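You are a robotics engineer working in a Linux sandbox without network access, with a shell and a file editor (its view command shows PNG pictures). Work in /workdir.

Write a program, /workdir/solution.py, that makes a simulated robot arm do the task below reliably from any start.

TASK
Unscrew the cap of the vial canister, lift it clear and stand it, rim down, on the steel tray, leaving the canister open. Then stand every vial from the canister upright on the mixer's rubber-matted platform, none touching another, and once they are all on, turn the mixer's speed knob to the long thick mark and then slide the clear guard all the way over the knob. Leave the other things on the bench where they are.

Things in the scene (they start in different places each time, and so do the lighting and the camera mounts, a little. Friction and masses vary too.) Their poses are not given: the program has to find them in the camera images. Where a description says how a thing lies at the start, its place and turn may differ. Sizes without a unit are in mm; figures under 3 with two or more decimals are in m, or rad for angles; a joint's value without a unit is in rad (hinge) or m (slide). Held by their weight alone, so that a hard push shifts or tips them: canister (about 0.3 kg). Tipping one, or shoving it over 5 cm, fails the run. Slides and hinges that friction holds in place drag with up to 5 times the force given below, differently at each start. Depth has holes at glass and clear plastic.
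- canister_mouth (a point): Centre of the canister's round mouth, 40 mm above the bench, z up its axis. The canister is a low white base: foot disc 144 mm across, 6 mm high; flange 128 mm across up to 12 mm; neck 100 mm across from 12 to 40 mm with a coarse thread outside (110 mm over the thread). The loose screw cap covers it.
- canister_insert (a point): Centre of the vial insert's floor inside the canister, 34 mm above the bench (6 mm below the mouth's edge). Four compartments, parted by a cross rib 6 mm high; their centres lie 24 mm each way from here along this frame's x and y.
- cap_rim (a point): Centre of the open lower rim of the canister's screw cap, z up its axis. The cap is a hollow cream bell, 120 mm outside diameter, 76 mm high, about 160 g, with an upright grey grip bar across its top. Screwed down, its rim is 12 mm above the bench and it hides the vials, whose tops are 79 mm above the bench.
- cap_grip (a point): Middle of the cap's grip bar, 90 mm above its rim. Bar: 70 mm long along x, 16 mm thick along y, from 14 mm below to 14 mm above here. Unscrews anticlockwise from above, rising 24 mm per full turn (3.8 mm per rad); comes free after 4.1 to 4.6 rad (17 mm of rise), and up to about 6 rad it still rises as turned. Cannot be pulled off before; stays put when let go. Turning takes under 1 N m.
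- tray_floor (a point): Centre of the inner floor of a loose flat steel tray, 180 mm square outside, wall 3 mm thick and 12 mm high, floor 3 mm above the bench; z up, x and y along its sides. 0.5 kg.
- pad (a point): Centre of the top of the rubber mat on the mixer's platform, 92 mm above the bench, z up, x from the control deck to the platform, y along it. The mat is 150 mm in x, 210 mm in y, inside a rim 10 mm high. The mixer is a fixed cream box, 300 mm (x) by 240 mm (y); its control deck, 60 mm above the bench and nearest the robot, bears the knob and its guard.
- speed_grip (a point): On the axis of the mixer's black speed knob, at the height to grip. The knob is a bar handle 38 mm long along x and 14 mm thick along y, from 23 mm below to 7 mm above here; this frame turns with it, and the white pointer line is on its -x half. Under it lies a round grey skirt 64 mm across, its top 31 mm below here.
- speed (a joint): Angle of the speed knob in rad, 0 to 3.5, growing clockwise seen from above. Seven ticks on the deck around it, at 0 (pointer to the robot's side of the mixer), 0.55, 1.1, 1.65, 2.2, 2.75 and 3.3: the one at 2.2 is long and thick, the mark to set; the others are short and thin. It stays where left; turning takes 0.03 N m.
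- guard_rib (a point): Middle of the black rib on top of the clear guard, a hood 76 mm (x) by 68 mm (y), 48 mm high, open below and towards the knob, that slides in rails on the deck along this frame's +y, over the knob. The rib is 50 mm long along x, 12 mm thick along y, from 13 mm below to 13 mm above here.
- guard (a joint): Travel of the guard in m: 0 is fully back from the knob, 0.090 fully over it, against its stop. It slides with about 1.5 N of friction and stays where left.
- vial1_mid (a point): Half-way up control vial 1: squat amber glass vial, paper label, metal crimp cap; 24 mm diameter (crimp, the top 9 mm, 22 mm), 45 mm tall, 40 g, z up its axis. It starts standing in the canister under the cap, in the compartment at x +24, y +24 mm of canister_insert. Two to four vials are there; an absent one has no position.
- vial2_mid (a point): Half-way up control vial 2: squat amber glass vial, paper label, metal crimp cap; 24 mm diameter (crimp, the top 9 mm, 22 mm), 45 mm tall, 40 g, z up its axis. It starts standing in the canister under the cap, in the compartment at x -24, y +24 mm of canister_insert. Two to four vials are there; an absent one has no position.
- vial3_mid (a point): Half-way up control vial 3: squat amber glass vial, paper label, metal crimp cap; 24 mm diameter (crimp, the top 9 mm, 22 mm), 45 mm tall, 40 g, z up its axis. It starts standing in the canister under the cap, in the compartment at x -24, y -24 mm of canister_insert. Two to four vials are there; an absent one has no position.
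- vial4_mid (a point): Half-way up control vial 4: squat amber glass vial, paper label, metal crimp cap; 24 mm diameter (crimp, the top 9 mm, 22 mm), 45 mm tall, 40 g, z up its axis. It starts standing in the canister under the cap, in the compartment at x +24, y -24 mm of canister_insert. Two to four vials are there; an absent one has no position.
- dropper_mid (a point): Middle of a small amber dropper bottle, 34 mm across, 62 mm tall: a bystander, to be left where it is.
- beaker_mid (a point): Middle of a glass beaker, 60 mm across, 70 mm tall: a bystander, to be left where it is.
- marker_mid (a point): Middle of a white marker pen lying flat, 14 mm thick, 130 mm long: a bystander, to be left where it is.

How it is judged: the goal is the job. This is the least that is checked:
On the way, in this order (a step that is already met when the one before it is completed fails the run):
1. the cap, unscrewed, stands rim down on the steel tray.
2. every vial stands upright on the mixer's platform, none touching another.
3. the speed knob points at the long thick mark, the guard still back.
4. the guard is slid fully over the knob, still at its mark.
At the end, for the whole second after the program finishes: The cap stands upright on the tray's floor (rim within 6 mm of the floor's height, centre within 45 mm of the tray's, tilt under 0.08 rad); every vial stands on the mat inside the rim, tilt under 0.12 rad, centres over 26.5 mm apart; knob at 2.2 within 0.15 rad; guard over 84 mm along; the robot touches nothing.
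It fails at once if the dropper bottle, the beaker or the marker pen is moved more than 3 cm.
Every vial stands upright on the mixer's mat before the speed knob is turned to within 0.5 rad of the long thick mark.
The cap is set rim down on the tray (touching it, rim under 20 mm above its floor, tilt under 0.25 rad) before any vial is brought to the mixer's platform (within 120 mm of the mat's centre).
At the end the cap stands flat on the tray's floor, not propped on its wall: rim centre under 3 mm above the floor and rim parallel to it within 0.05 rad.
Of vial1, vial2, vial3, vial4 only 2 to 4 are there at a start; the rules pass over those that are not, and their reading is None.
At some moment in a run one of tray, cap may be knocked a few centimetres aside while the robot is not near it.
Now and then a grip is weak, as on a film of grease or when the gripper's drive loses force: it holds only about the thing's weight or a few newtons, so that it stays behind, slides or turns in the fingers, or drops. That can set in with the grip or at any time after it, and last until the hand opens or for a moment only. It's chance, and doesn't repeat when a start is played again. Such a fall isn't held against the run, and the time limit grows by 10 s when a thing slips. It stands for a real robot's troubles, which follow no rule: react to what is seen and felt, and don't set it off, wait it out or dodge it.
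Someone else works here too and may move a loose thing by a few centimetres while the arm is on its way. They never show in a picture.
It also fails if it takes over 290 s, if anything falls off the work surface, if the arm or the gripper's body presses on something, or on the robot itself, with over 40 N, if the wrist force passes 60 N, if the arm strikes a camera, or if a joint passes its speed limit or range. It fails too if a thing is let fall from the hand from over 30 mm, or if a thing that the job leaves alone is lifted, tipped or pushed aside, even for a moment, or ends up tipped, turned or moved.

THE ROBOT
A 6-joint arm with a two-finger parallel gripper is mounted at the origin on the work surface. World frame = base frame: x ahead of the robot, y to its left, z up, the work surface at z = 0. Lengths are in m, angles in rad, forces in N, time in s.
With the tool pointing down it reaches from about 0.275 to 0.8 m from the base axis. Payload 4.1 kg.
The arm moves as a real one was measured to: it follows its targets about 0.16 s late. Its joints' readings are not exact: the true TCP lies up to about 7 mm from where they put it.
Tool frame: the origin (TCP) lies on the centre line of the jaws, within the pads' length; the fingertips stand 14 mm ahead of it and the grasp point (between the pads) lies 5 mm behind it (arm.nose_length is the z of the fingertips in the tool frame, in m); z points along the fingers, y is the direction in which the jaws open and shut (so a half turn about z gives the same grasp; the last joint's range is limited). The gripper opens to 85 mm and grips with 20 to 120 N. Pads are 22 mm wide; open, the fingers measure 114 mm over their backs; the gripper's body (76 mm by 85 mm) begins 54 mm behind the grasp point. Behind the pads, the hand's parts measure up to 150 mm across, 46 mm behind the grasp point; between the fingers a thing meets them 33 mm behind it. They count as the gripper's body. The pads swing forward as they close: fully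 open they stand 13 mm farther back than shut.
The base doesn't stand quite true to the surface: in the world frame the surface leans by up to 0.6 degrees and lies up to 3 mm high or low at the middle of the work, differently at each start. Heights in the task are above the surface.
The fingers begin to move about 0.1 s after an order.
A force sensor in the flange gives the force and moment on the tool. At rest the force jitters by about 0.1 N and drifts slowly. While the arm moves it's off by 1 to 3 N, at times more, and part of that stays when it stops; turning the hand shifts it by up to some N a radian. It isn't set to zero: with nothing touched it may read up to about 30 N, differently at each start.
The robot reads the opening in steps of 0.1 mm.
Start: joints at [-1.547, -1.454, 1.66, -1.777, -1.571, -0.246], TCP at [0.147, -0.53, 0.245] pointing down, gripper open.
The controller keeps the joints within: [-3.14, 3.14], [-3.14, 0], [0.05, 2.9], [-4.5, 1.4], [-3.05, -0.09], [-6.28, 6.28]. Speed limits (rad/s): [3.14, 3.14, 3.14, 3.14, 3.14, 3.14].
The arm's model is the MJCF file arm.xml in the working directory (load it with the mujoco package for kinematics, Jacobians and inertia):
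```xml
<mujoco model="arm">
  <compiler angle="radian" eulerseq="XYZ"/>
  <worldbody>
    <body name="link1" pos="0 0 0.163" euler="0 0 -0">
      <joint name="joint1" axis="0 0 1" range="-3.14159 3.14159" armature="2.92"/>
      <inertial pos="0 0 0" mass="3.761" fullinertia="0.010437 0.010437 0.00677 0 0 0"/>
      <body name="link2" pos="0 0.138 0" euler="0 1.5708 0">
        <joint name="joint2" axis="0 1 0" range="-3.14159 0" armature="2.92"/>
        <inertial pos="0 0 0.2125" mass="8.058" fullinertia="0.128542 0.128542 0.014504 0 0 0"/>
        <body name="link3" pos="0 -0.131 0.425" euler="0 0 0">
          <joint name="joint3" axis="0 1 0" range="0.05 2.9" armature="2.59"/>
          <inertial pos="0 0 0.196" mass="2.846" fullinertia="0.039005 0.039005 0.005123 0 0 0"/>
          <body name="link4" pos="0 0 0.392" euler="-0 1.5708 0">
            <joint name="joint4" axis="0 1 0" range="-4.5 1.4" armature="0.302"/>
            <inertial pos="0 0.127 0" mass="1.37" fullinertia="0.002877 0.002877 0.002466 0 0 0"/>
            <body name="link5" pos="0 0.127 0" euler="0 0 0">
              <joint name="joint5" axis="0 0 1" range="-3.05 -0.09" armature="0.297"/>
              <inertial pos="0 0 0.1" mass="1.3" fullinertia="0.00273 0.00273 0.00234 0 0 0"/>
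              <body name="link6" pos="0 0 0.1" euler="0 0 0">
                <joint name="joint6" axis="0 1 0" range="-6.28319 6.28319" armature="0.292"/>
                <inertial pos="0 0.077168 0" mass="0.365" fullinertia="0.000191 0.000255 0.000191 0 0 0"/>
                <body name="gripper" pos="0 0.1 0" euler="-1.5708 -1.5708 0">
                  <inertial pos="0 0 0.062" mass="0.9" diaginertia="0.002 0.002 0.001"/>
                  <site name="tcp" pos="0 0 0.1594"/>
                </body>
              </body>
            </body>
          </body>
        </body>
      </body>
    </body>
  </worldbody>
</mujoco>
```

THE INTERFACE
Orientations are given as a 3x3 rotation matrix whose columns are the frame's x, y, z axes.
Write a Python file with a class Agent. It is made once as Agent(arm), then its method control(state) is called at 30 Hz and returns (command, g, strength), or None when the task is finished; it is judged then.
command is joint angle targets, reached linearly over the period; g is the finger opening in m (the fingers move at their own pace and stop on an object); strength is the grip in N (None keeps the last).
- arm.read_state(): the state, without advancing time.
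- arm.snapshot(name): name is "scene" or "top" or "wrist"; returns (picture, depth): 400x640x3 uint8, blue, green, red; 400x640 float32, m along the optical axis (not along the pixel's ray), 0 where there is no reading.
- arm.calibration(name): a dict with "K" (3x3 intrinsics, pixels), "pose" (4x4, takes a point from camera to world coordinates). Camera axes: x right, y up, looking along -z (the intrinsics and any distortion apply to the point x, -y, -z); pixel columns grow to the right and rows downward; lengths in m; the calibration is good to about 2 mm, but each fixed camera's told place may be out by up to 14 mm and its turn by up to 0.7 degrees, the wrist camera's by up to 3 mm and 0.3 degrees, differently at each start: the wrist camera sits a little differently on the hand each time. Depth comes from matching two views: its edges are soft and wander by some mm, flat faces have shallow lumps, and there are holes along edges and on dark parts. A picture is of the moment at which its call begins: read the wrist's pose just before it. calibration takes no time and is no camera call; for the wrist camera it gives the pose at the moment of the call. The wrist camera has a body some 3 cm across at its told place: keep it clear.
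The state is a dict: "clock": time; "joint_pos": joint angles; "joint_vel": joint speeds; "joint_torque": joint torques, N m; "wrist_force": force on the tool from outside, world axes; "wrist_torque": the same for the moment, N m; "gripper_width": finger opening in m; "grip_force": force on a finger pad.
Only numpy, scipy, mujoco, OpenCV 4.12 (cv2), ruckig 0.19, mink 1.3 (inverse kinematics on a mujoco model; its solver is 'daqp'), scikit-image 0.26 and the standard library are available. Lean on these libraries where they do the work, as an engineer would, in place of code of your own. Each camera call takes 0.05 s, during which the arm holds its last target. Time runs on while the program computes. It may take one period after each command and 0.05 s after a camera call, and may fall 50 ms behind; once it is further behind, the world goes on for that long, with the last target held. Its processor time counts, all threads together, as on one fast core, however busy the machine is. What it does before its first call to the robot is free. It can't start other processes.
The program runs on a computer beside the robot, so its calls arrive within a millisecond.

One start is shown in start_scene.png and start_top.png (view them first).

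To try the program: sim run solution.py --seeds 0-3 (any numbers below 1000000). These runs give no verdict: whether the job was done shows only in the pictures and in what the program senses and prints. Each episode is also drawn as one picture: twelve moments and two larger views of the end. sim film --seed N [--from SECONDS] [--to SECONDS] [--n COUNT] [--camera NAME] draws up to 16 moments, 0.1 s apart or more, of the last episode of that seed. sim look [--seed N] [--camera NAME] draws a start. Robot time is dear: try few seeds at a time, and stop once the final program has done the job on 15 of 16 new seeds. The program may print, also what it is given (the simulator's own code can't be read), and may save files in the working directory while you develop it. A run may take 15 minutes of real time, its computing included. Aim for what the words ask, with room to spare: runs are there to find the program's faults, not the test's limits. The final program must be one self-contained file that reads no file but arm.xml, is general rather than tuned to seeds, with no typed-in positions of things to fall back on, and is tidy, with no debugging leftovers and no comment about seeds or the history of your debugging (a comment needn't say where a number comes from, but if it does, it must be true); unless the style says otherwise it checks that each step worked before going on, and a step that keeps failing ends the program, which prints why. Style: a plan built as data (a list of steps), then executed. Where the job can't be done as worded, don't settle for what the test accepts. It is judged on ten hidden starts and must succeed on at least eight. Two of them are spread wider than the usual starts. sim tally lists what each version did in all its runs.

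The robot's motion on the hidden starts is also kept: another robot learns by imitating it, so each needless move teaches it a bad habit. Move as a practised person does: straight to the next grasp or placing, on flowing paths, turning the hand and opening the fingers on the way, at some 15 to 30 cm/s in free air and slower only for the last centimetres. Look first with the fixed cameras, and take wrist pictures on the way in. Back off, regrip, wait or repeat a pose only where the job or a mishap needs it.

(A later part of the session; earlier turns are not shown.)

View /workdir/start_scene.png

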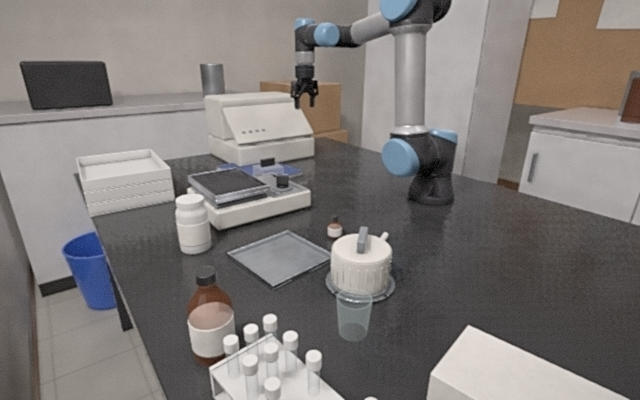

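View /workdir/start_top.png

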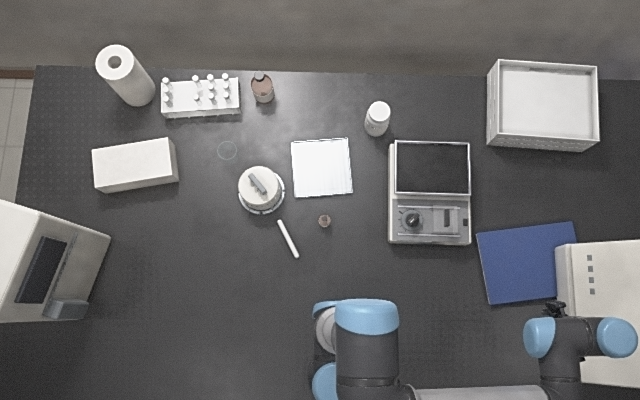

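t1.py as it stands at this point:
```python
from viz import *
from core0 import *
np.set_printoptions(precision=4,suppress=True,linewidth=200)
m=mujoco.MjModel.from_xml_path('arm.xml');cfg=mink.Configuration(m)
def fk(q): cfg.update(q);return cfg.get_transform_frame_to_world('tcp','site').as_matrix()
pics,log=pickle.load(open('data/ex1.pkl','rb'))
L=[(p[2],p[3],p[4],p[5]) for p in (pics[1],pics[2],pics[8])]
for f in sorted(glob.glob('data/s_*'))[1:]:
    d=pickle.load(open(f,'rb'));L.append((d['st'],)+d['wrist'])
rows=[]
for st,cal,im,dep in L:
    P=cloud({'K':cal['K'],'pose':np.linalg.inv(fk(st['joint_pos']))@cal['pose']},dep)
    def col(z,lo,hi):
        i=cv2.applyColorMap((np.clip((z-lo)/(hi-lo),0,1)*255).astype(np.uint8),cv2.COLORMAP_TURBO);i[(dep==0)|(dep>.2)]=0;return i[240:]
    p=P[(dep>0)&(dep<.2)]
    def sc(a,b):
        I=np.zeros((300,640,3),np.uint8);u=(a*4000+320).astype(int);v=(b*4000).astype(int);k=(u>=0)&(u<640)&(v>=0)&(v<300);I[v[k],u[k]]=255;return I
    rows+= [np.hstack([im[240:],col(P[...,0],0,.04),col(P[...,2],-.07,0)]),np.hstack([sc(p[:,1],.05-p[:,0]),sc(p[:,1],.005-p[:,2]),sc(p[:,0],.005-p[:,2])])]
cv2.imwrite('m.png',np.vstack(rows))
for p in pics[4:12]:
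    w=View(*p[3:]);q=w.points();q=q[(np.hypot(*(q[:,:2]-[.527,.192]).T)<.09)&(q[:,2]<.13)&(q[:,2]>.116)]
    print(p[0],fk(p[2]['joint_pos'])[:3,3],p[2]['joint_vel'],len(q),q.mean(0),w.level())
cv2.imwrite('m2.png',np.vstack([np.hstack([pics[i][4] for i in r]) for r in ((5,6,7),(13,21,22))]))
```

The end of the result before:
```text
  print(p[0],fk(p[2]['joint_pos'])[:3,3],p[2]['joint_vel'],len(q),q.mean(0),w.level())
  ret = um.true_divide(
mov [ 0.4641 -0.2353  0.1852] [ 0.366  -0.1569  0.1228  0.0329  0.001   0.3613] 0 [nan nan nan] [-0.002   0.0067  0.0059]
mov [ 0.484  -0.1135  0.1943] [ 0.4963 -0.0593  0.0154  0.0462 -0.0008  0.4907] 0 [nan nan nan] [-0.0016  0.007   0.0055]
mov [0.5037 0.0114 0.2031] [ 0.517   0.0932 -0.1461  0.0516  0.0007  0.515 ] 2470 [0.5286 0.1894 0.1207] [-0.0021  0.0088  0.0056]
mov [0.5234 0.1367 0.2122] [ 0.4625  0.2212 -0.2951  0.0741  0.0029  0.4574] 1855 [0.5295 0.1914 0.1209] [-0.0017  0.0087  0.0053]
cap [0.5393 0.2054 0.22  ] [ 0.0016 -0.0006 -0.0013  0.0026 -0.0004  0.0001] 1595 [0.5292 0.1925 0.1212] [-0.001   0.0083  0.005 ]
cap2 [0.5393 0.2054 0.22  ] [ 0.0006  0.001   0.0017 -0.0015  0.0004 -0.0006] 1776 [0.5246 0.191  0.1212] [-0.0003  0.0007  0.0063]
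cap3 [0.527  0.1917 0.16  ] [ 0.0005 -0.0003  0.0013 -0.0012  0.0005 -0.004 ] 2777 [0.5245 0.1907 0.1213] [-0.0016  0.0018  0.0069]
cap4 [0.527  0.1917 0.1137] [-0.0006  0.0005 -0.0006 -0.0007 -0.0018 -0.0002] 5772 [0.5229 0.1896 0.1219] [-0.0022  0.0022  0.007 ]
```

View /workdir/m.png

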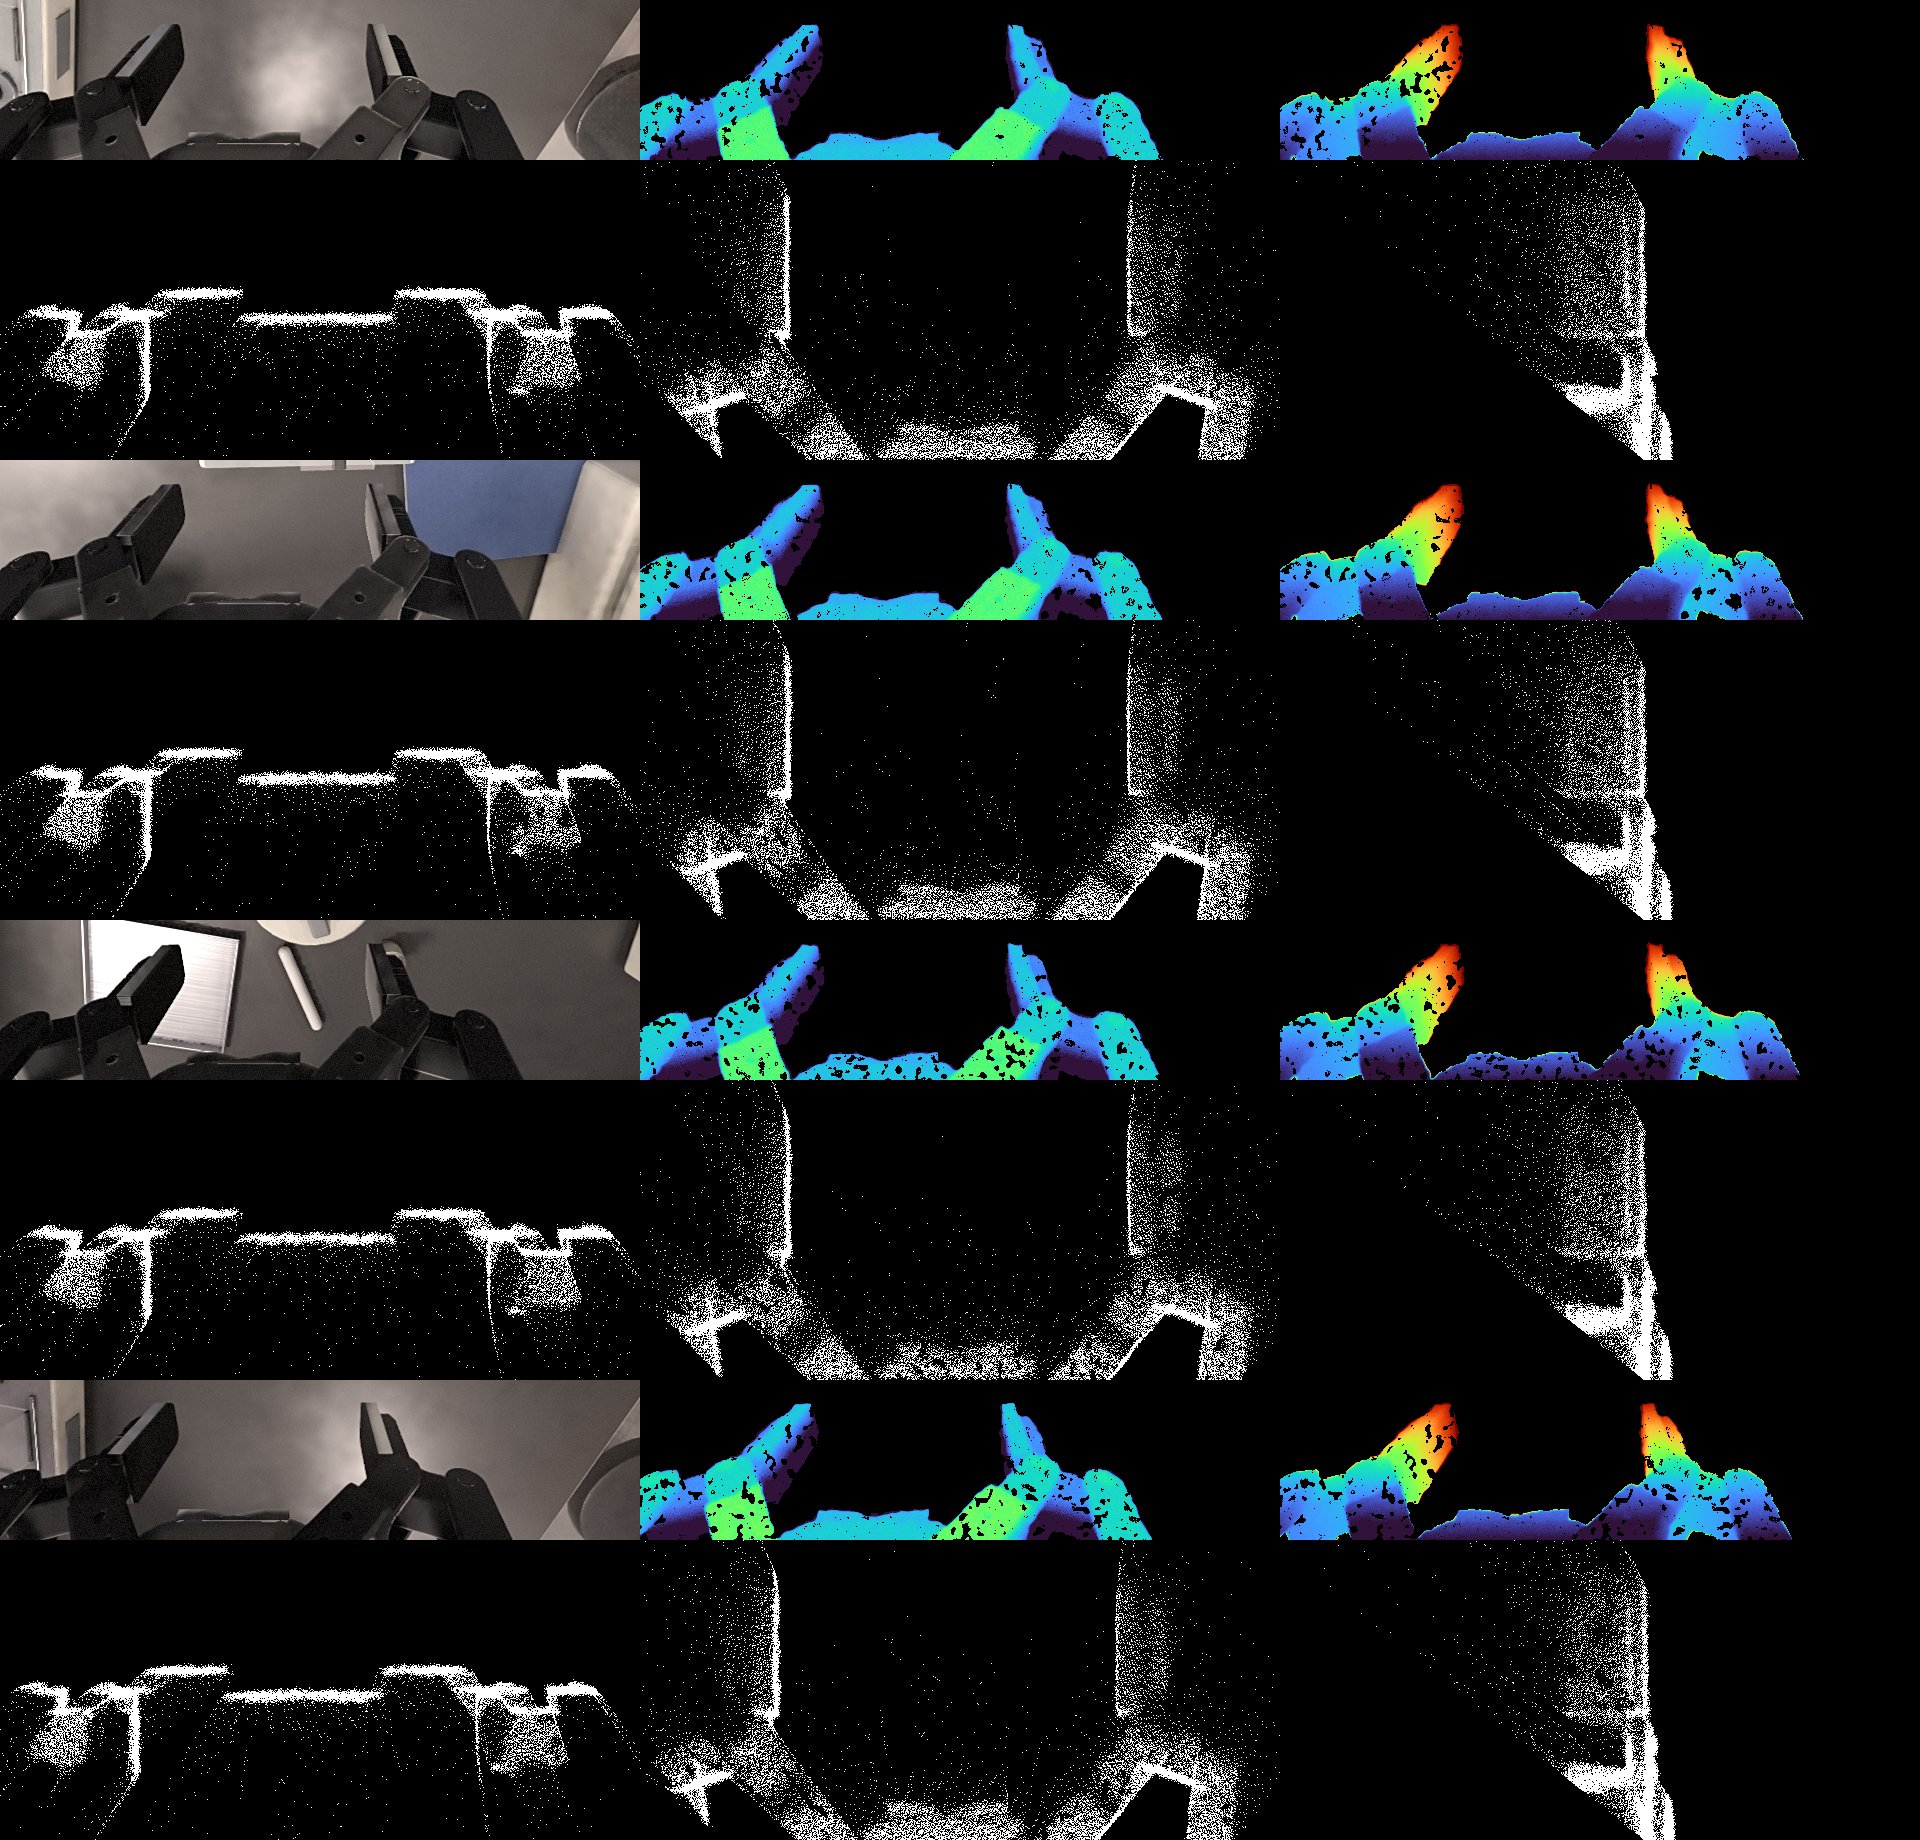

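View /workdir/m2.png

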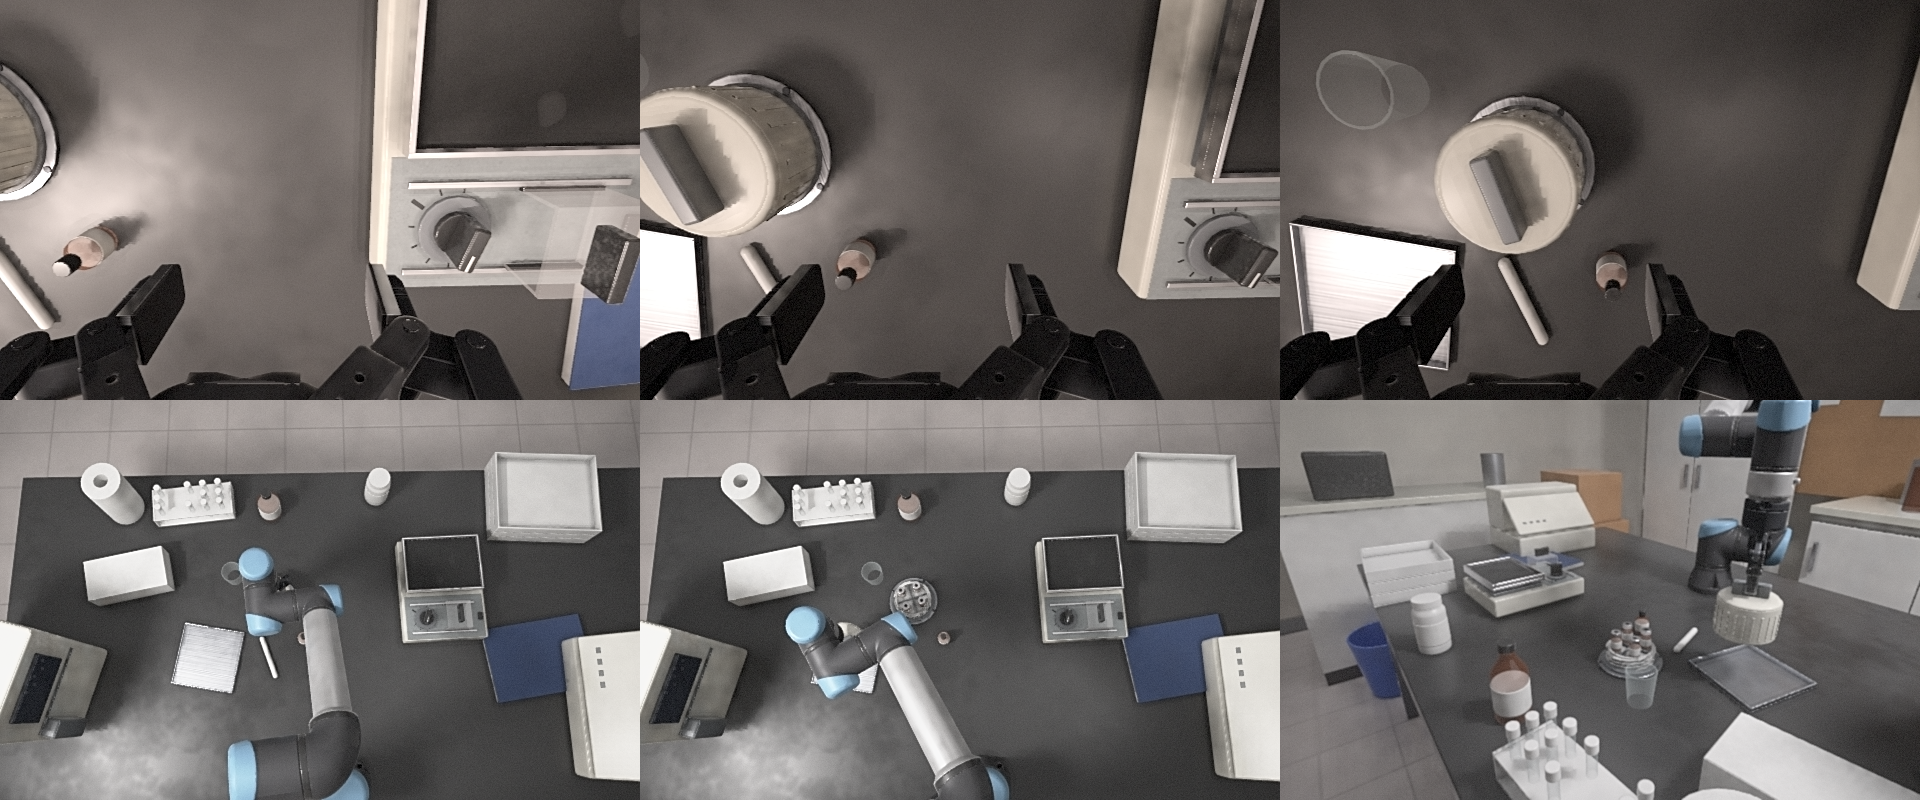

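```bash
cd /workdir; mkdir -p src; cat > src/a_head.py <<'E'
"""Open the vial canister, load the mixer, set its speed and close its guard.

The job is the list PLAN at the end of this file. The fixed cameras give the layout, wrist
pictures taken on the way in give each exact goal, and every step checks its own result.
Units are m, rad, N and s.
"""
from dataclasses import dataclass
from typing import Callable

import cv2
import mink
import mujoco
import numpy as np
import ruckig
from numpy.linalg import norm
from scipy.spatial.transform import Rotation

cv2.setNumThreads(1)

# The things. Heights are above the bench, the cap's above its own rim.
CAP_RADIUS, CAP_TOP, CAP_SEAT = 0.060, 0.076, 0.012
BAR_SIZE, BAR_TOP = (0.070, 0.016), 0.104
THREAD_PITCH, THREAD_TURN = 0.024 / (2 * np.pi), 4.95
TRAY_SIDE, TRAY_FLOOR, TRAY_PLAY = 0.177, 0.003, 0.027
VIAL_WIDTH, VIAL_HEIGHT, CRIMP_WIDTH = 0.024, 0.045, 0.022
INSERT_FLOOR, COMPARTMENT_RADIUS = 0.034, 0.024 * np.sqrt(2)
MIXER_SIZE, DECK_TOP = (0.300, 0.240), 0.060
PLATFORM_SIZE, MAT_TOP = (0.156, 0.216), 0.092
KNOB_SIZE, KNOB_TOP, KNOB_MARK, KNOB_RANGE = (0.038, 0.014), 0.102, 2.2, 3.5
RIB_SIZE, RIB_TOP, GUARD_TRAVEL = (0.050, 0.012), 0.134, 0.090

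# The robot.
DT = 1 / 30
FINGERTIP = 0.014           # ahead of the TCP
KNUCKLE_FACE = 0.0172       # tool x of the finger links' faces that the wrist camera sees
WRIST_RANGE = 6.1
BASE_KEEP_OUT = 0.32
SPEED, LIFT_SPEED, TURN_SPEED, CREEP = 0.28, 0.20, 1.9, 0.018
MARGIN = 0.014              # air left under whatever is flown over


class Mishap(Exception):
    """A step did not do what it should; the message says why."""


def heading(angle):
    return np.array([np.cos(angle), np.sin(angle)])


def bearing(vector):
    return np.arctan2(vector[1], vector[0])


def axes(angle):
    """The 2x2 rotation whose columns are a turned frame's x and y."""
    return np.column_stack([heading(angle), heading(angle + np.pi / 2)])


def wrap(angle, period=2 * np.pi):
    return (angle + period / 2) % period - period / 2


def distance_to_segment(points, a, b):
    along = np.clip((points - a) @ (b - a) / max((b - a) @ (b - a), 1e-12), 0, 1)
    return norm(points - a - np.multiply.outer(along, b - a), axis=-1)


E
cat > src/b_see.py <<'E'
# ---------------------------------------------------------------------------- seeing

@dataclass
class Face:
    """The top face of a thing, in the world frame."""
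    xy: np.ndarray
    z: float
    yaw: float = 0.0                # of the long side
    size: tuple = (0.0, 0.0)        # long side, short side
    height: float = 0.0             # above the bench
    slope: tuple = (0.0, 0.0)       # dz/dx, dz/dy

    @property
    def point(self):
        return np.r_[self.xy, self.z]

    def measures(self, size, tolerance):
        return np.abs(np.subtract(self.size, size)).max() < tolerance


def nearest(faces, xy, within):
    return min((f for f in faces if norm(f.xy - xy) < within),
               key=lambda f: norm(f.xy - xy), default=None)


def fit_plane(points, tolerance, max_slope):
    """(a, b, c) of the plane z = a x + b y + c that most of the points lie on."""
    points = points[::len(points) // 1200 + 1].astype(float)
    basis, z = np.c_[points[:, :2], np.ones(len(points))], points[:, 2]
    picks = np.random.default_rng(0).integers(len(points), size=(120, 3))
    planes = (np.linalg.pinv(basis[picks]) @ z[picks, None])[..., 0]
    planes = np.vstack([planes[norm(planes[:, :2], axis=1) < max_slope], [0, 0, np.median(z)]])
    plane = planes[np.argmax((np.abs(planes @ basis.T - z) < tolerance).sum(axis=1))]
    for _ in range(3):
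        inliers = np.abs(basis @ plane - z) < tolerance
        plane = np.linalg.lstsq(basis[inliers], z[inliers])[0]
    return plane


def back_project(K, pose, depth):
    """The point that each pixel sees, NaN where there is no reading."""
    v, u = np.indices(depth.shape, dtype=np.float32)
    depth = np.where(depth > 0, depth, np.float32(np.nan))
    to_world = pose[:3, :3] @ np.diag([1, -1, -1]) @ np.linalg.inv(K)
    return cv2.transform(cv2.merge([u * depth, v * depth, depth]), np.c_[to_world, pose[:3, 3]])


@dataclass
class Grid:
    """A square map of the bench around `centre`: columns run along `yaw`, rows across it."""
    centre: np.ndarray
    half: float
    cell: float
    yaw: float = 0.0

    @property
    def count(self):
        return 2 * round(self.half / self.cell) + 1

    def xy(self, cells):
        return self.centre + (np.asarray(cells) - self.count // 2) @ axes(self.yaw).T * self.cell


class View:
    """One picture, with each pixel's place in the world and its height above the bench."""

    def __init__(self, K, pose, picture, depth, close, bench=None):
        self.picture, self.close = picture, close
        self.noise = 0.0012 if close else 0.005
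        self.depth = cv2.medianBlur(depth, 3)
        self.xyz = back_project(K, pose, self.depth)
        self.projection = K @ np.diag([1, -1, -1]) @ np.linalg.inv(pose)[:3]
        if bench is None:
            points = self.xyz[::5, ::5].reshape(-1, 3)
            points = points[(np.abs(points[:, 2]) < 0.04) & (norm(points[:, :2], axis=1) < 0.9)]
            bench = fit_plane(points, self.noise, 0.03) if len(points) > 50 else np.zeros(3)
        self.bench = bench
        self.height = cv2.transform(self.xyz, np.array([[-bench[0], -bench[1], 1, -bench[2]]]))

    def bench_z(self, xy):
        return self.bench @ np.r_[xy, 1]

    def within(self, xy, radius):
        x, y = np.float32(xy)
        return (self.xyz[..., 0] - x) ** 2 + (self.xyz[..., 1] - y) ** 2 < radius ** 2

    def between(self, low, high):
        return (self.height > low) & (self.height < high)

    def grey(self):
        return cv2.cvtColor(self.picture, cv2.COLOR_BGR2GRAY).astype(np.float32)

    def patches(self, mask):
        """The point sets of the mask's connected parts, less the thin fringes of depth edges."""
        kernel = np.ones((3, 3), np.uint8)
        solid = cv2.morphologyEx(mask.astype(np.uint8), cv2.MORPH_CLOSE, kernel)
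        solid = cv2.morphologyEx(solid, cv2.MORPH_OPEN, kernel, iterations=2 if self.close else 1)
        _, labels, boxes, _ = cv2.connectedComponentsWithStats(solid)
        for label, (u, v, width, height, area) in enumerate(boxes):
            if label and area >= (120 if self.close else 12):
                box = np.s_[v:v + height, u:u + width]
                yield self.xyz[box][(labels[box] == label) & mask[box]]

    def face(self, points):
        """The face outlined by the points."""
        hull = cv2.convexHull(np.float32(points[:, :2] * 1000))
        m = cv2.moments(hull)
        yaw = np.arctan2(2 * m['mu11'], m['mu20'] - m['mu02']) / 2
        xy = np.array([m['m10'], m['m01']]) / max(m['m00'], 1e-9) / 1000
        z = float(np.median(points[:, 2]))
        size = np.ptp(hull[:, 0] @ axes(yaw), axis=0) / 1000
        return Face(xy, z, yaw, tuple(size), z - self.bench_z(xy))

    def tops(self, height, size, near, radius):
        """The level top faces of a given height and size around `near`."""
        band = 0.010 if self.close else 0.018
        mask = self.between(height - band, height + band) & self.within(near, radius)
        faces = [self.face(p[p[:, 2] > np.percentile(p[:, 2], 70) - 3 * self.noise])
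                 for p in self.patches(mask)]
        return [f for f in faces if f.measures(size, 0.005 if self.close else 0.018)]

    def sees_past(self, point):
        """Whether the camera sees something well beyond the point, so that nothing is there."""
        u, v, distance = self.projection @ np.r_[point, 1]
        u, v = round(u / distance), round(v / distance)
        patch = self.depth[max(v - 4, 0):max(v + 5, 0), max(u - 4, 0):max(u + 5, 0)]
        return (patch > distance + 0.015).sum() > 40

    def flatten(self, image, grid, height):
        """The image as it lies on a level plane at this height, NaN outside the picture."""
        corner = grid.xy((0, 0))
        plane = np.vstack([np.c_[axes(grid.yaw) * grid.cell, corner],
                           [0, 0, self.bench_z(grid.centre) + height], [0, 0, 1]])
        return cv2.warpPerspective(image, self.projection @ plane, (grid.count,) * 2,
                                   flags=cv2.INTER_LINEAR | cv2.WARP_INVERSE_MAP,
                                   borderValue=np.nan)


def wrist_camera_error(K, mount, depth):
    """How far the open fingers appear from where they are, in the tool frame."""
    x, y, z = back_project(K, mount, depth)[(depth > 0) & (depth < 0.2)].T
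    knuckles = (x > 0.012) & (np.abs(np.abs(y) - 0.031) < 0.005) & (np.abs(z + 0.058) < 0.008)
    if knuckles.sum() < 50:
        raise Mishap('the wrist camera does not see the fingers')
    dx = np.median(x[knuckles]) - KNUCKLE_FACE
    pad = (np.abs(x - dx) < 0.007) & (np.abs(y + 0.0425) < 0.006) & (np.abs(z + 0.018) < 0.012)
    return np.array([dx, np.median(y[pad]) + 0.0427 if pad.sum() > 20 else 0.0, 0.0])


def find_cap(view, near=None):
    """The top of the cap's grip bar, with the slope of the cap."""
    mask = view.between(0.055, 0.190 if near is not None else 0.150)
    if near is not None:
        mask &= view.within(near, 0.16)
    for points in view.patches(mask):
        if len(points) < 300:
            continue
        plane = fit_plane(points, view.noise, 0.7)
        above = (points[:, 2] - points[:, :2] @ plane[:2] - plane[2]) / norm([*plane[:2], 1])
        lid = view.face(points[np.abs(above) < 2 * view.noise])
        on_bar = (np.abs(above - (BAR_TOP - CAP_TOP)) < (0.005 if view.close else 0.019)) \
            & (norm(points[:, :2] - lid.xy, axis=1) < 0.055)
        if on_bar.sum() < 20:
            continue
        bar = view.face(points[on_bar])
        if view.close:
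            if lid.size[0] < 0.09 or not bar.measures(BAR_SIZE, 0.007):
                continue
            bar.slope = tuple(plane[:2])
        elif lid.measures(2 * CAP_RADIUS - 0.005, 0.018):
            bar.xy = lid.xy
        else:
            continue
        bar.z = plane @ np.r_[bar.xy, 1] + (BAR_TOP - CAP_TOP) * norm([*bar.slope, 1])
        bar.height = bar.z - view.bench_z(bar.xy)
        return bar
    return None


def match_tray(evidence, grid, yaws):
    """(score, centre, yaw) of the tray-sized square outline that collects the most evidence."""
    reach = int(TRAY_SIDE * 0.71 / grid.cell) + 2
    corners = np.array([(1, 1), (-1, 1), (-1, -1), (1, -1)]) * TRAY_SIDE / 2 / grid.cell
    evidence = cv2.GaussianBlur(np.nan_to_num(np.float32(evidence)), (0, 0), 1.0)
    matches = []
    for yaw in yaws:
        outline = np.zeros((2 * reach + 1,) * 2, np.uint8)
        polygon = np.int32(np.round((corners @ axes(yaw).T + reach) * 16))
        cv2.polylines(outline, [polygon], True, 255, 1, cv2.LINE_AA, 4)
        scores = cv2.matchTemplate(evidence, np.float32(outline / outline.sum()), cv2.TM_CCORR)
        _, score, _, cell = cv2.minMaxLoc(scores)
        matches.append((score, grid.xy(np.add(cell, reach)), yaw))
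    return max(matches, key=lambda match: match[0])


def find_tray(view, near, radius):
    """The tray's floor: from close by its wall shows in depth, from afar only in the picture."""
    grid = Grid(near, radius + 0.13, 0.0025 if view.close else 0.004)
    height = view.flatten(view.height, grid, 0.008)
    if view.close:
        evidence = np.where(height < 0.016, np.clip(height / 0.004 - 0.75, -0.75, 1), 0)
    else:
        shade = np.log(view.flatten(view.grey(), grid, 0.008) + 20)
        edges = cv2.morphologyEx(shade, cv2.MORPH_GRADIENT, np.ones((3, 3), np.uint8))
        tall = cv2.dilate(np.uint8(np.abs(height) > 0.025), np.ones((5, 5), np.uint8))
        evidence = np.where(tall, 0, np.clip(edges / 0.25 - 0.3, 0, 1))
    _, xy, yaw = match_tray(evidence, grid, np.arange(0, np.pi / 2, 0.087))
    score, xy, yaw = match_tray(evidence, grid, yaw + np.array([-0.04, -0.02, 0, 0.02, 0.04]))
    if score < (0.15 if view.close else 0.6):
        return None
    return Face(xy, view.bench_z(xy) + TRAY_FLOOR, yaw, height=score)


def find_mixer(view):
    """The mat, the knob and the guard's rib, roughly, from the top camera."""
    for points in view.patches(view.between(0.040, 0.150)):
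        centre, sides, angle = cv2.minAreaRect(np.float32(points[:, :2] * 1000))
        if np.abs(np.sort(sides)[::-1] / 1000 - MIXER_SIZE).max() > 0.03:
            continue
        centre = np.array(centre) / 1000
        yaw = np.radians(angle) + (np.pi / 2 if sides[0] < sides[1] else 0)
        yaw = wrap(yaw if heading(yaw) @ centre > 0 else yaw + np.pi)
        along = (points[:, :2] - centre) @ heading(yaw)
        deck, mat = (np.median(points[side * along > 0.03, 2]) for side in (-1, 1))
        if abs(mat - deck - (MAT_TOP - DECK_TOP)) > 0.012:
            continue
        mat_xy = view.face(points[(along > -0.03) & (points[:, 2] > (mat + deck) / 2)]).xy
        deck_xy = mat_xy - heading(yaw) * MIXER_SIZE[0] / 2
        knob = nearest(view.tops(KNOB_TOP - 0.006, KNOB_SIZE, deck_xy, 0.1), deck_xy, 0.08)
        if knob:
            return Face(mat_xy, mat, yaw), knob
    return None


def find_mat(view, mat):
    """The mat from close by. Along an edge whose ends are out of sight it stays as expected."""
    grid = Grid(mat.xy, 0.20, 0.002, mat.yaw)
    height = view.flatten(view.height, grid, MAT_TOP + 0.005)
    evidence = np.float32(np.abs(height - MAT_TOP - 0.003) < 0.014) - (height < MAT_TOP - 0.016)
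    box = tuple(round(side / grid.cell) | 1 for side in PLATFORM_SIZE)
    offsets = norm(np.indices(evidence.shape) - grid.count // 2, axis=0) * grid.cell
    _, score, _, cell = cv2.minMaxLoc(cv2.blur(evidence, box) - 0.5 * offsets)
    xy = grid.xy(cell)
    points = view.xyz[view.within(xy, 0.07) & view.between(MAT_TOP - 0.012, MAT_TOP + 0.012)]
    if score < 0.2 or len(points) < 500:
        return None
    return Face(xy, float(np.median(points[:, 2])), mat.yaw)


def find_knob(view, near, mixer_yaw):
    """The top of the knob's bar; its yaw is that of the end opposite the pointer."""
    knob = nearest(view.tops(KNOB_TOP, KNOB_SIZE, near, 0.07), near, 0.045)
    if knob is None:
        return None
    setting = wrap(mixer_yaw - knob.yaw - 1.42, np.pi) + 1.42
    knob.yaw = mixer_yaw - setting
    if setting + np.pi < KNOB_RANGE + 0.15:
        top = view.flatten(view.grey(), Grid(knob.xy, 0.016, 0.0005, knob.yaw), knob.height)
        halves = top[22:43, :24].mean(axis=1), top[22:43, -24:].mean(axis=1)
        back, front = (np.max(h[4:-4] - np.maximum(h[:-8], h[8:])) for h in halves)
        if front > back:
            knob.yaw -= np.pi
    return knob


def find_vials(view, floor, near, radius):
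    """The tops of the vials that stand upright on a floor of this height."""
    return view.tops(floor + VIAL_HEIGHT, CRIMP_WIDTH, near, radius)


E
cat src/a_head.py src/b_see.py > see.py; cat > t2.py <<'E'
from see import *
import pickle,glob,time
np.set_printoptions(precision=4,suppress=True,linewidth=200,legacy='1.25')
m=mujoco.MjModel.from_xml_path('arm.xml');cfg=mink.Configuration(m)
def fk(q): cfg.update(q);return cfg.get_transform_frame_to_world('tcp','site').as_matrix()
def S(f): return None if f is None else 'xy%s z%.4f yaw%.3f size%s h%.4f sl%s'%(f.xy,f.z,f.yaw,np.array(f.size),f.height,np.array(f.slope))
def T(n,f,*a):
    t=time.process_time();r=f(*a);t=time.process_time()-t
    print('   ',n,'%dms'%(t*1e3),[S(x) for x in r] if isinstance(r,(list,tuple)) else S(r) if isinstance(r,Face) else r);return r
if __name__=='__main__':
  pics,log=pickle.load(open('data/ex1.pkl','rb'))
  for f in sorted(glob.glob('data/s_*'))[::-1]:
    d=pickle.load(open(f,'rb'))
    cal,im,dep=d['wrist'];print(wrist_camera_error(cal['K'],np.linalg.inv(fk(d['st']['joint_pos']))@cal['pose'],dep))
    for c in ('scene','top'):
        cal,im,dep=d[c];v=T(c,View,cal['K'],cal['pose'],im,dep,False)
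        cap=T('cap',find_cap,v);tray=T('tray',find_tray,v,np.array([.5,0.1]),.5);mx=T('mixer',find_mixer,v)
  for tag,c,st,cal,im,dep in pics[1:]:
    v=T(tag+c,View,cal['K'],cal['pose'],im,dep,c=='wrist')
    if c=='wrist' and st['gripper_width']>.08: print(wrist_camera_error(cal['K'],np.linalg.inv(fk(st['joint_pos']))@cal['pose'],dep))
    if tag in('mixer','knob','mov'):
        T('mat',find_mat,v,mx[0]);T('knob',find_knob,v,mx[1].xy,mx[0].yaw);T('rib',v.tops,RIB_TOP,RIB_SIZE,mx[1].xy,.15)
    if tag not in('mixer','knob','start'):
        T('cap',find_cap,v,cap.xy);T('tray',find_tray,v,tray.xy,.07)
    if tag=='tray':T('vials',find_vials,v,INSERT_FLOOR,cap.xy,.09)
E
OMP_NUM_THREADS=1 python t2.py
```

```text
[-0.0001 -0.0033  0.    ]
    scene 56ms <see.View object at 0x7f88ebedcd70>
    cap 30ms xy[0.3724 0.3625] z0.1081 yaw0.136 size[0.0776 0.0353] h0.1159 sl[0. 0.]
    tray 56ms xy[0.712 0.036] z-0.0082 yaw1.258 size[0. 0.] h0.7936 sl[0. 0.]
    mixer 7ms None
    top 127ms <see.View object at 0x7f88ebeb9bd0>
    cap 18ms xy[0.3536 0.3863] z0.1100 yaw-0.026 size[0.0742 0.0183] h0.1144 sl[0. 0.]
    tray 48ms xy[0.692 0.056] z-0.0082 yaw1.265 size[0. 0.] h0.9136 sl[0. 0.]
    mixer 11ms ['xy[ 0.5862 -0.2401] z0.0751 yaw0.078 size[0. 0.] h0.0000 sl[0. 0.]', 'xy[ 0.4267 -0.1978] z0.0764 yaw-0.718 size[0.0431 0.0222] h0.0875 sl[0. 0.]']
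[-0.0008 -0.0004  0.    ]
    scene 109ms <see.View object at 0x7f88ebeba0d0>
    cap 23ms xy[0.523  0.1995] z0.1269 yaw0.315 size[0.0685 0.0349] h0.1166 sl[0. 0.]
    tray 50ms xy[0.344 0.38 ] z0.0172 yaw1.412 size[0. 0.] h0.8383 sl[0. 0.]
    mixer 7ms None
    top 90ms <see.View object at 0x7f88ebf00e90>
    cap 19ms xy[0.5362 0.2012] z0.1195 yaw0.301 size[0.0823 0.025 ] h0.1144 sl[0. 0.]
    tray 44ms xy[0.368 0.388] z0.0101 yaw1.372 size[0. 0.] h0.8627 sl[0. 0.]
    mixer 9ms ['xy[ 0.6164 -0.301 ] z0.0939 yaw-0.020 size[0. 0.] h0.0000 sl[0. 0.]', 'xy[ 0.4656 -0.2477] z0.0939 yaw-0.032 size[0.0434 0.0293] h0.0921 sl[0. 0.]']
    startwrist 5ms <see.View object at 0x7f88ebf008a0>
[-0.0008 -0.0006  0.    ]
    mixerwrist 4ms <see.View object at 0x7f8902167d10>
[-0.0008 -0.0003  0.    ]
    mat 4ms xy[ 0.6023 -0.3028] z0.0951 yaw-0.020 size[0. 0.] h0.0000 sl[0. 0.]
    knob 4ms xy[ 0.4504 -0.2516] z0.1078 yaw-0.276 size[0.0371 0.0129] h0.1044 sl[0. 0.]
    rib 3ms ['xy[ 0.4525 -0.3365] z0.1393 yaw0.012 size[0.0493 0.0118] h0.1365 sl[0. 0.]']
    knobwrist 5ms <see.View object at 0x7f88ebf085a0>
[-0.0007 -0.0002  0.    ]
    mat 4ms xy[ 0.6023 -0.3028] z0.0950 yaw-0.020 size[0. 0.] h0.0000 sl[0. 0.]
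    knob 4ms xy[ 0.4512 -0.2517] z0.1077 yaw-0.294 size[0.0377 0.0127] h0.1044 sl[0. 0.]
    rib 3ms ['xy[ 0.4529 -0.3364] z0.1393 yaw0.009 size[0.0495 0.0141] h0.1366 sl[0. 0.]']
    movwrist 5ms <see.View object at 0x7f88ebf08270>
[-0.0007 -0.0002  0.    ]
    mat 4ms xy[ 0.6023 -0.3048] z0.0948 yaw-0.020 size[0. 0.] h0.0000 sl[0. 0.]
    knob 4ms xy[ 0.4507 -0.2518] z0.1075 yaw-0.257 size[0.0375 0.013 ] h0.1044 sl[0. 0.]
    rib 3ms ['xy[ 0.4524 -0.3365] z0.1391 yaw0.027 size[0.0499 0.0122] h0.1366 sl[0. 0.]']
    cap 2ms None
    tray 121ms None
    movwrist 7ms <see.View object at 0x7f88ebf0d650>
[-0.0007 -0.0002  0.    ]
    mat 5ms xy[ 0.6004 -0.3007] z0.0948 yaw-0.020 size[0. 0.] h0.0000 sl[0. 0.]
    knob 4ms xy[ 0.4497 -0.2519] z0.1072 yaw-0.298 size[0.037  0.0163] h0.1042 sl[0. 0.]
    rib 3ms ['xy[ 0.45   -0.3373] z0.1387 yaw0.074 size[0.0525 0.0153] h0.1363 sl[0. 0.]']
    cap 2ms None
    tray 120ms None
    movwrist 6ms <see.View object at 0x7f88ebf0d750>
[-0.0007 -0.0003  0.    ]
    mat 3ms None
    knob 4ms xy[ 0.4483 -0.2519] z0.1068 yaw-0.309 size[0.0355 0.0174] h0.1042 sl[0. 0.]
    rib 2ms []
    cap 7ms xy[0.5252 0.1919] z0.1219 yaw0.233 size[0.0698 0.0213] h0.1161 sl[-0.0012  0.0073]
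    tray 121ms xy[0.363 0.388] z0.0104 yaw1.352 size[0. 0.] h0.2037 sl[0. 0.]
    movwrist 5ms <see.View object at 0x7f88ebed15e0>
[-0.0007 -0.0003  0.    ]
    mat 2ms None
    knob 2ms None
    rib 2ms []
    cap 6ms xy[0.5263 0.1922] z0.1219 yaw0.278 size[0.0703 0.0175] h0.1161 sl[-0.0006  0.0069]
    tray 125ms xy[0.3605 0.388 ] z0.0102 yaw1.372 size[0. 0.] h0.4695 sl[0. 0.]
    capwrist 6ms <see.View object at 0x7f88ebed16d0>
[-0.0007 -0.0003  0.    ]
    cap 8ms xy[0.5265 0.1923] z0.1220 yaw0.280 size[0.0705 0.0164] h0.1161 sl[-0.0004  0.0075]
    tray 121ms xy[0.3605 0.388 ] z0.0103 yaw1.372 size[0. 0.] h0.5398 sl[0. 0.]
    cap2wrist 6ms <see.View object at 0x7f8901d85d30>
[-0.0007 -0.0003  0.    ]
    cap 7ms xy[0.5272 0.1908] z0.1221 yaw0.271 size[0.0686 0.0165] h0.1161 sl[ 0.0011 -0.0002]
    tray 120ms xy[0.3605 0.383 ] z0.0085 yaw1.372 size[0. 0.] h0.2637 sl[0. 0.]
    cap3wrist 5ms <see.View object at 0x7f88ebbf03d0>
    cap 10ms None
    tray 134ms xy[0.363  0.3855] z0.0084 yaw1.352 size[0. 0.] h0.2696 sl[0. 0.]
    cap4wrist 7ms <see.View object at 0x7f88eba90e20>
    cap 15ms None
    tray 135ms xy[0.363  0.3855] z0.0084 yaw1.372 size[0. 0.] h0.1873 sl[0. 0.]
    heldwrist 6ms <see.View object at 0x7f88ebf310d0>
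    cap 15ms None
    tray 135ms xy[0.363  0.3855] z0.0084 yaw1.372 size[0. 0.] h0.1906 sl[0. 0.]
    heldtop 7ms <see.View object at 0x7f88ebf30d10>
    cap 3ms None
    tray 88ms xy[0.368 0.388] z0.0100 yaw1.372 size[0. 0.] h0.8888 sl[0. 0.]
    heldscene 6ms <see.View object at 0x7f88ebed5650>
    cap 5ms None
    tray 89ms xy[0.352 0.384] z0.0172 yaw1.412 size[0. 0.] h0.8569 sl[0. 0.]
    turnwrist 7ms <see.View object at 0x7f88ebed5860>
    cap 17ms None
    tray 136ms xy[0.363  0.3855] z0.0089 yaw1.372 size[0. 0.] h0.4067 sl[0. 0.]
    turnwrist 7ms <see.View object at 0x7f88ebf13ed0>
    cap 15ms None
    tray 135ms xy[0.363  0.3855] z0.0102 yaw1.412 size[0. 0.] h0.1629 sl[0. 0.]
    turnwrist 7ms <see.View object at 0x7f8901a11090>
    cap 14ms None
    tray 136ms xy[0.3605 0.3855] z0.0102 yaw1.372 size[0. 0.] h0.1534 sl[0. 0.]
    upwrist 7ms <see.View object at 0x7f88ec74b4a0>
    cap 11ms None
    tray 135ms None
    upscene 7ms <see.View object at 0x7f88ec74b800>
    cap 5ms None
    tray 88ms xy[0.352 0.384] z0.0172 yaw1.412 size[0. 0.] h0.8656 sl[0. 0.]
    traywrist 7ms <see.View object at 0x7f88ec74b4a0>
    cap 3ms None
    tray 136ms xy[0.3605 0.3805] z0.0097 yaw1.372 size[0. 0.] h0.3497 sl[0. 0.]
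    vials 4ms ['xy[0.4931 0.2053] z0.0859 yaw-1.115 size[0.0261 0.0187] h0.0796 sl[0. 0.]']
    traytop 6ms <see.View object at 0x7f88ec74b890>
    cap 3ms None
    tray 89ms None
    vials 5ms ['xy[0.559  0.1794] z0.0727 yaw0.177 size[0.0195 0.0185] h0.0686 sl[0. 0.]', 'xy[0.5465 0.2267] z0.0711 yaw0.664 size[0.0186 0.0187] h0.0666 sl[0. 0.]', 'xy[0.5199 0.1635] z0.0739 yaw0.482 size[0.0216 0.0184] h0.0697 sl[0. 0.]', 'xy[0.504  0.2153] z0.0730 yaw0.886 size[0.0234 0.0181] h0.0684 sl[0. 0.]']
    trayscene 6ms <see.View object at 0x7f88ec74b4a0>
    cap 3ms None
    tray 89ms xy[0.352 0.384] z0.0172 yaw1.392 size[0. 0.] h0.8071 sl[0. 0.]
    vials 5ms ['xy[0.5055 0.1639] z0.0821 yaw0.374 size[0.0205 0.0128] h0.0723 sl[0. 0.]', 'xy[0.4902 0.204 ] z0.0873 yaw1.234 size[0.0302 0.0117] h0.0768 sl[0. 0.]', 'xy[0.5474 0.1788] z0.0835 yaw0.409 size[0.0263 0.0147] h0.0738 sl[0. 0.]', 'xy[0.5312 0.2183] z0.0852 yaw1.065 size[0.038  0.0234] h0.0748 sl[0. 0.]']
```

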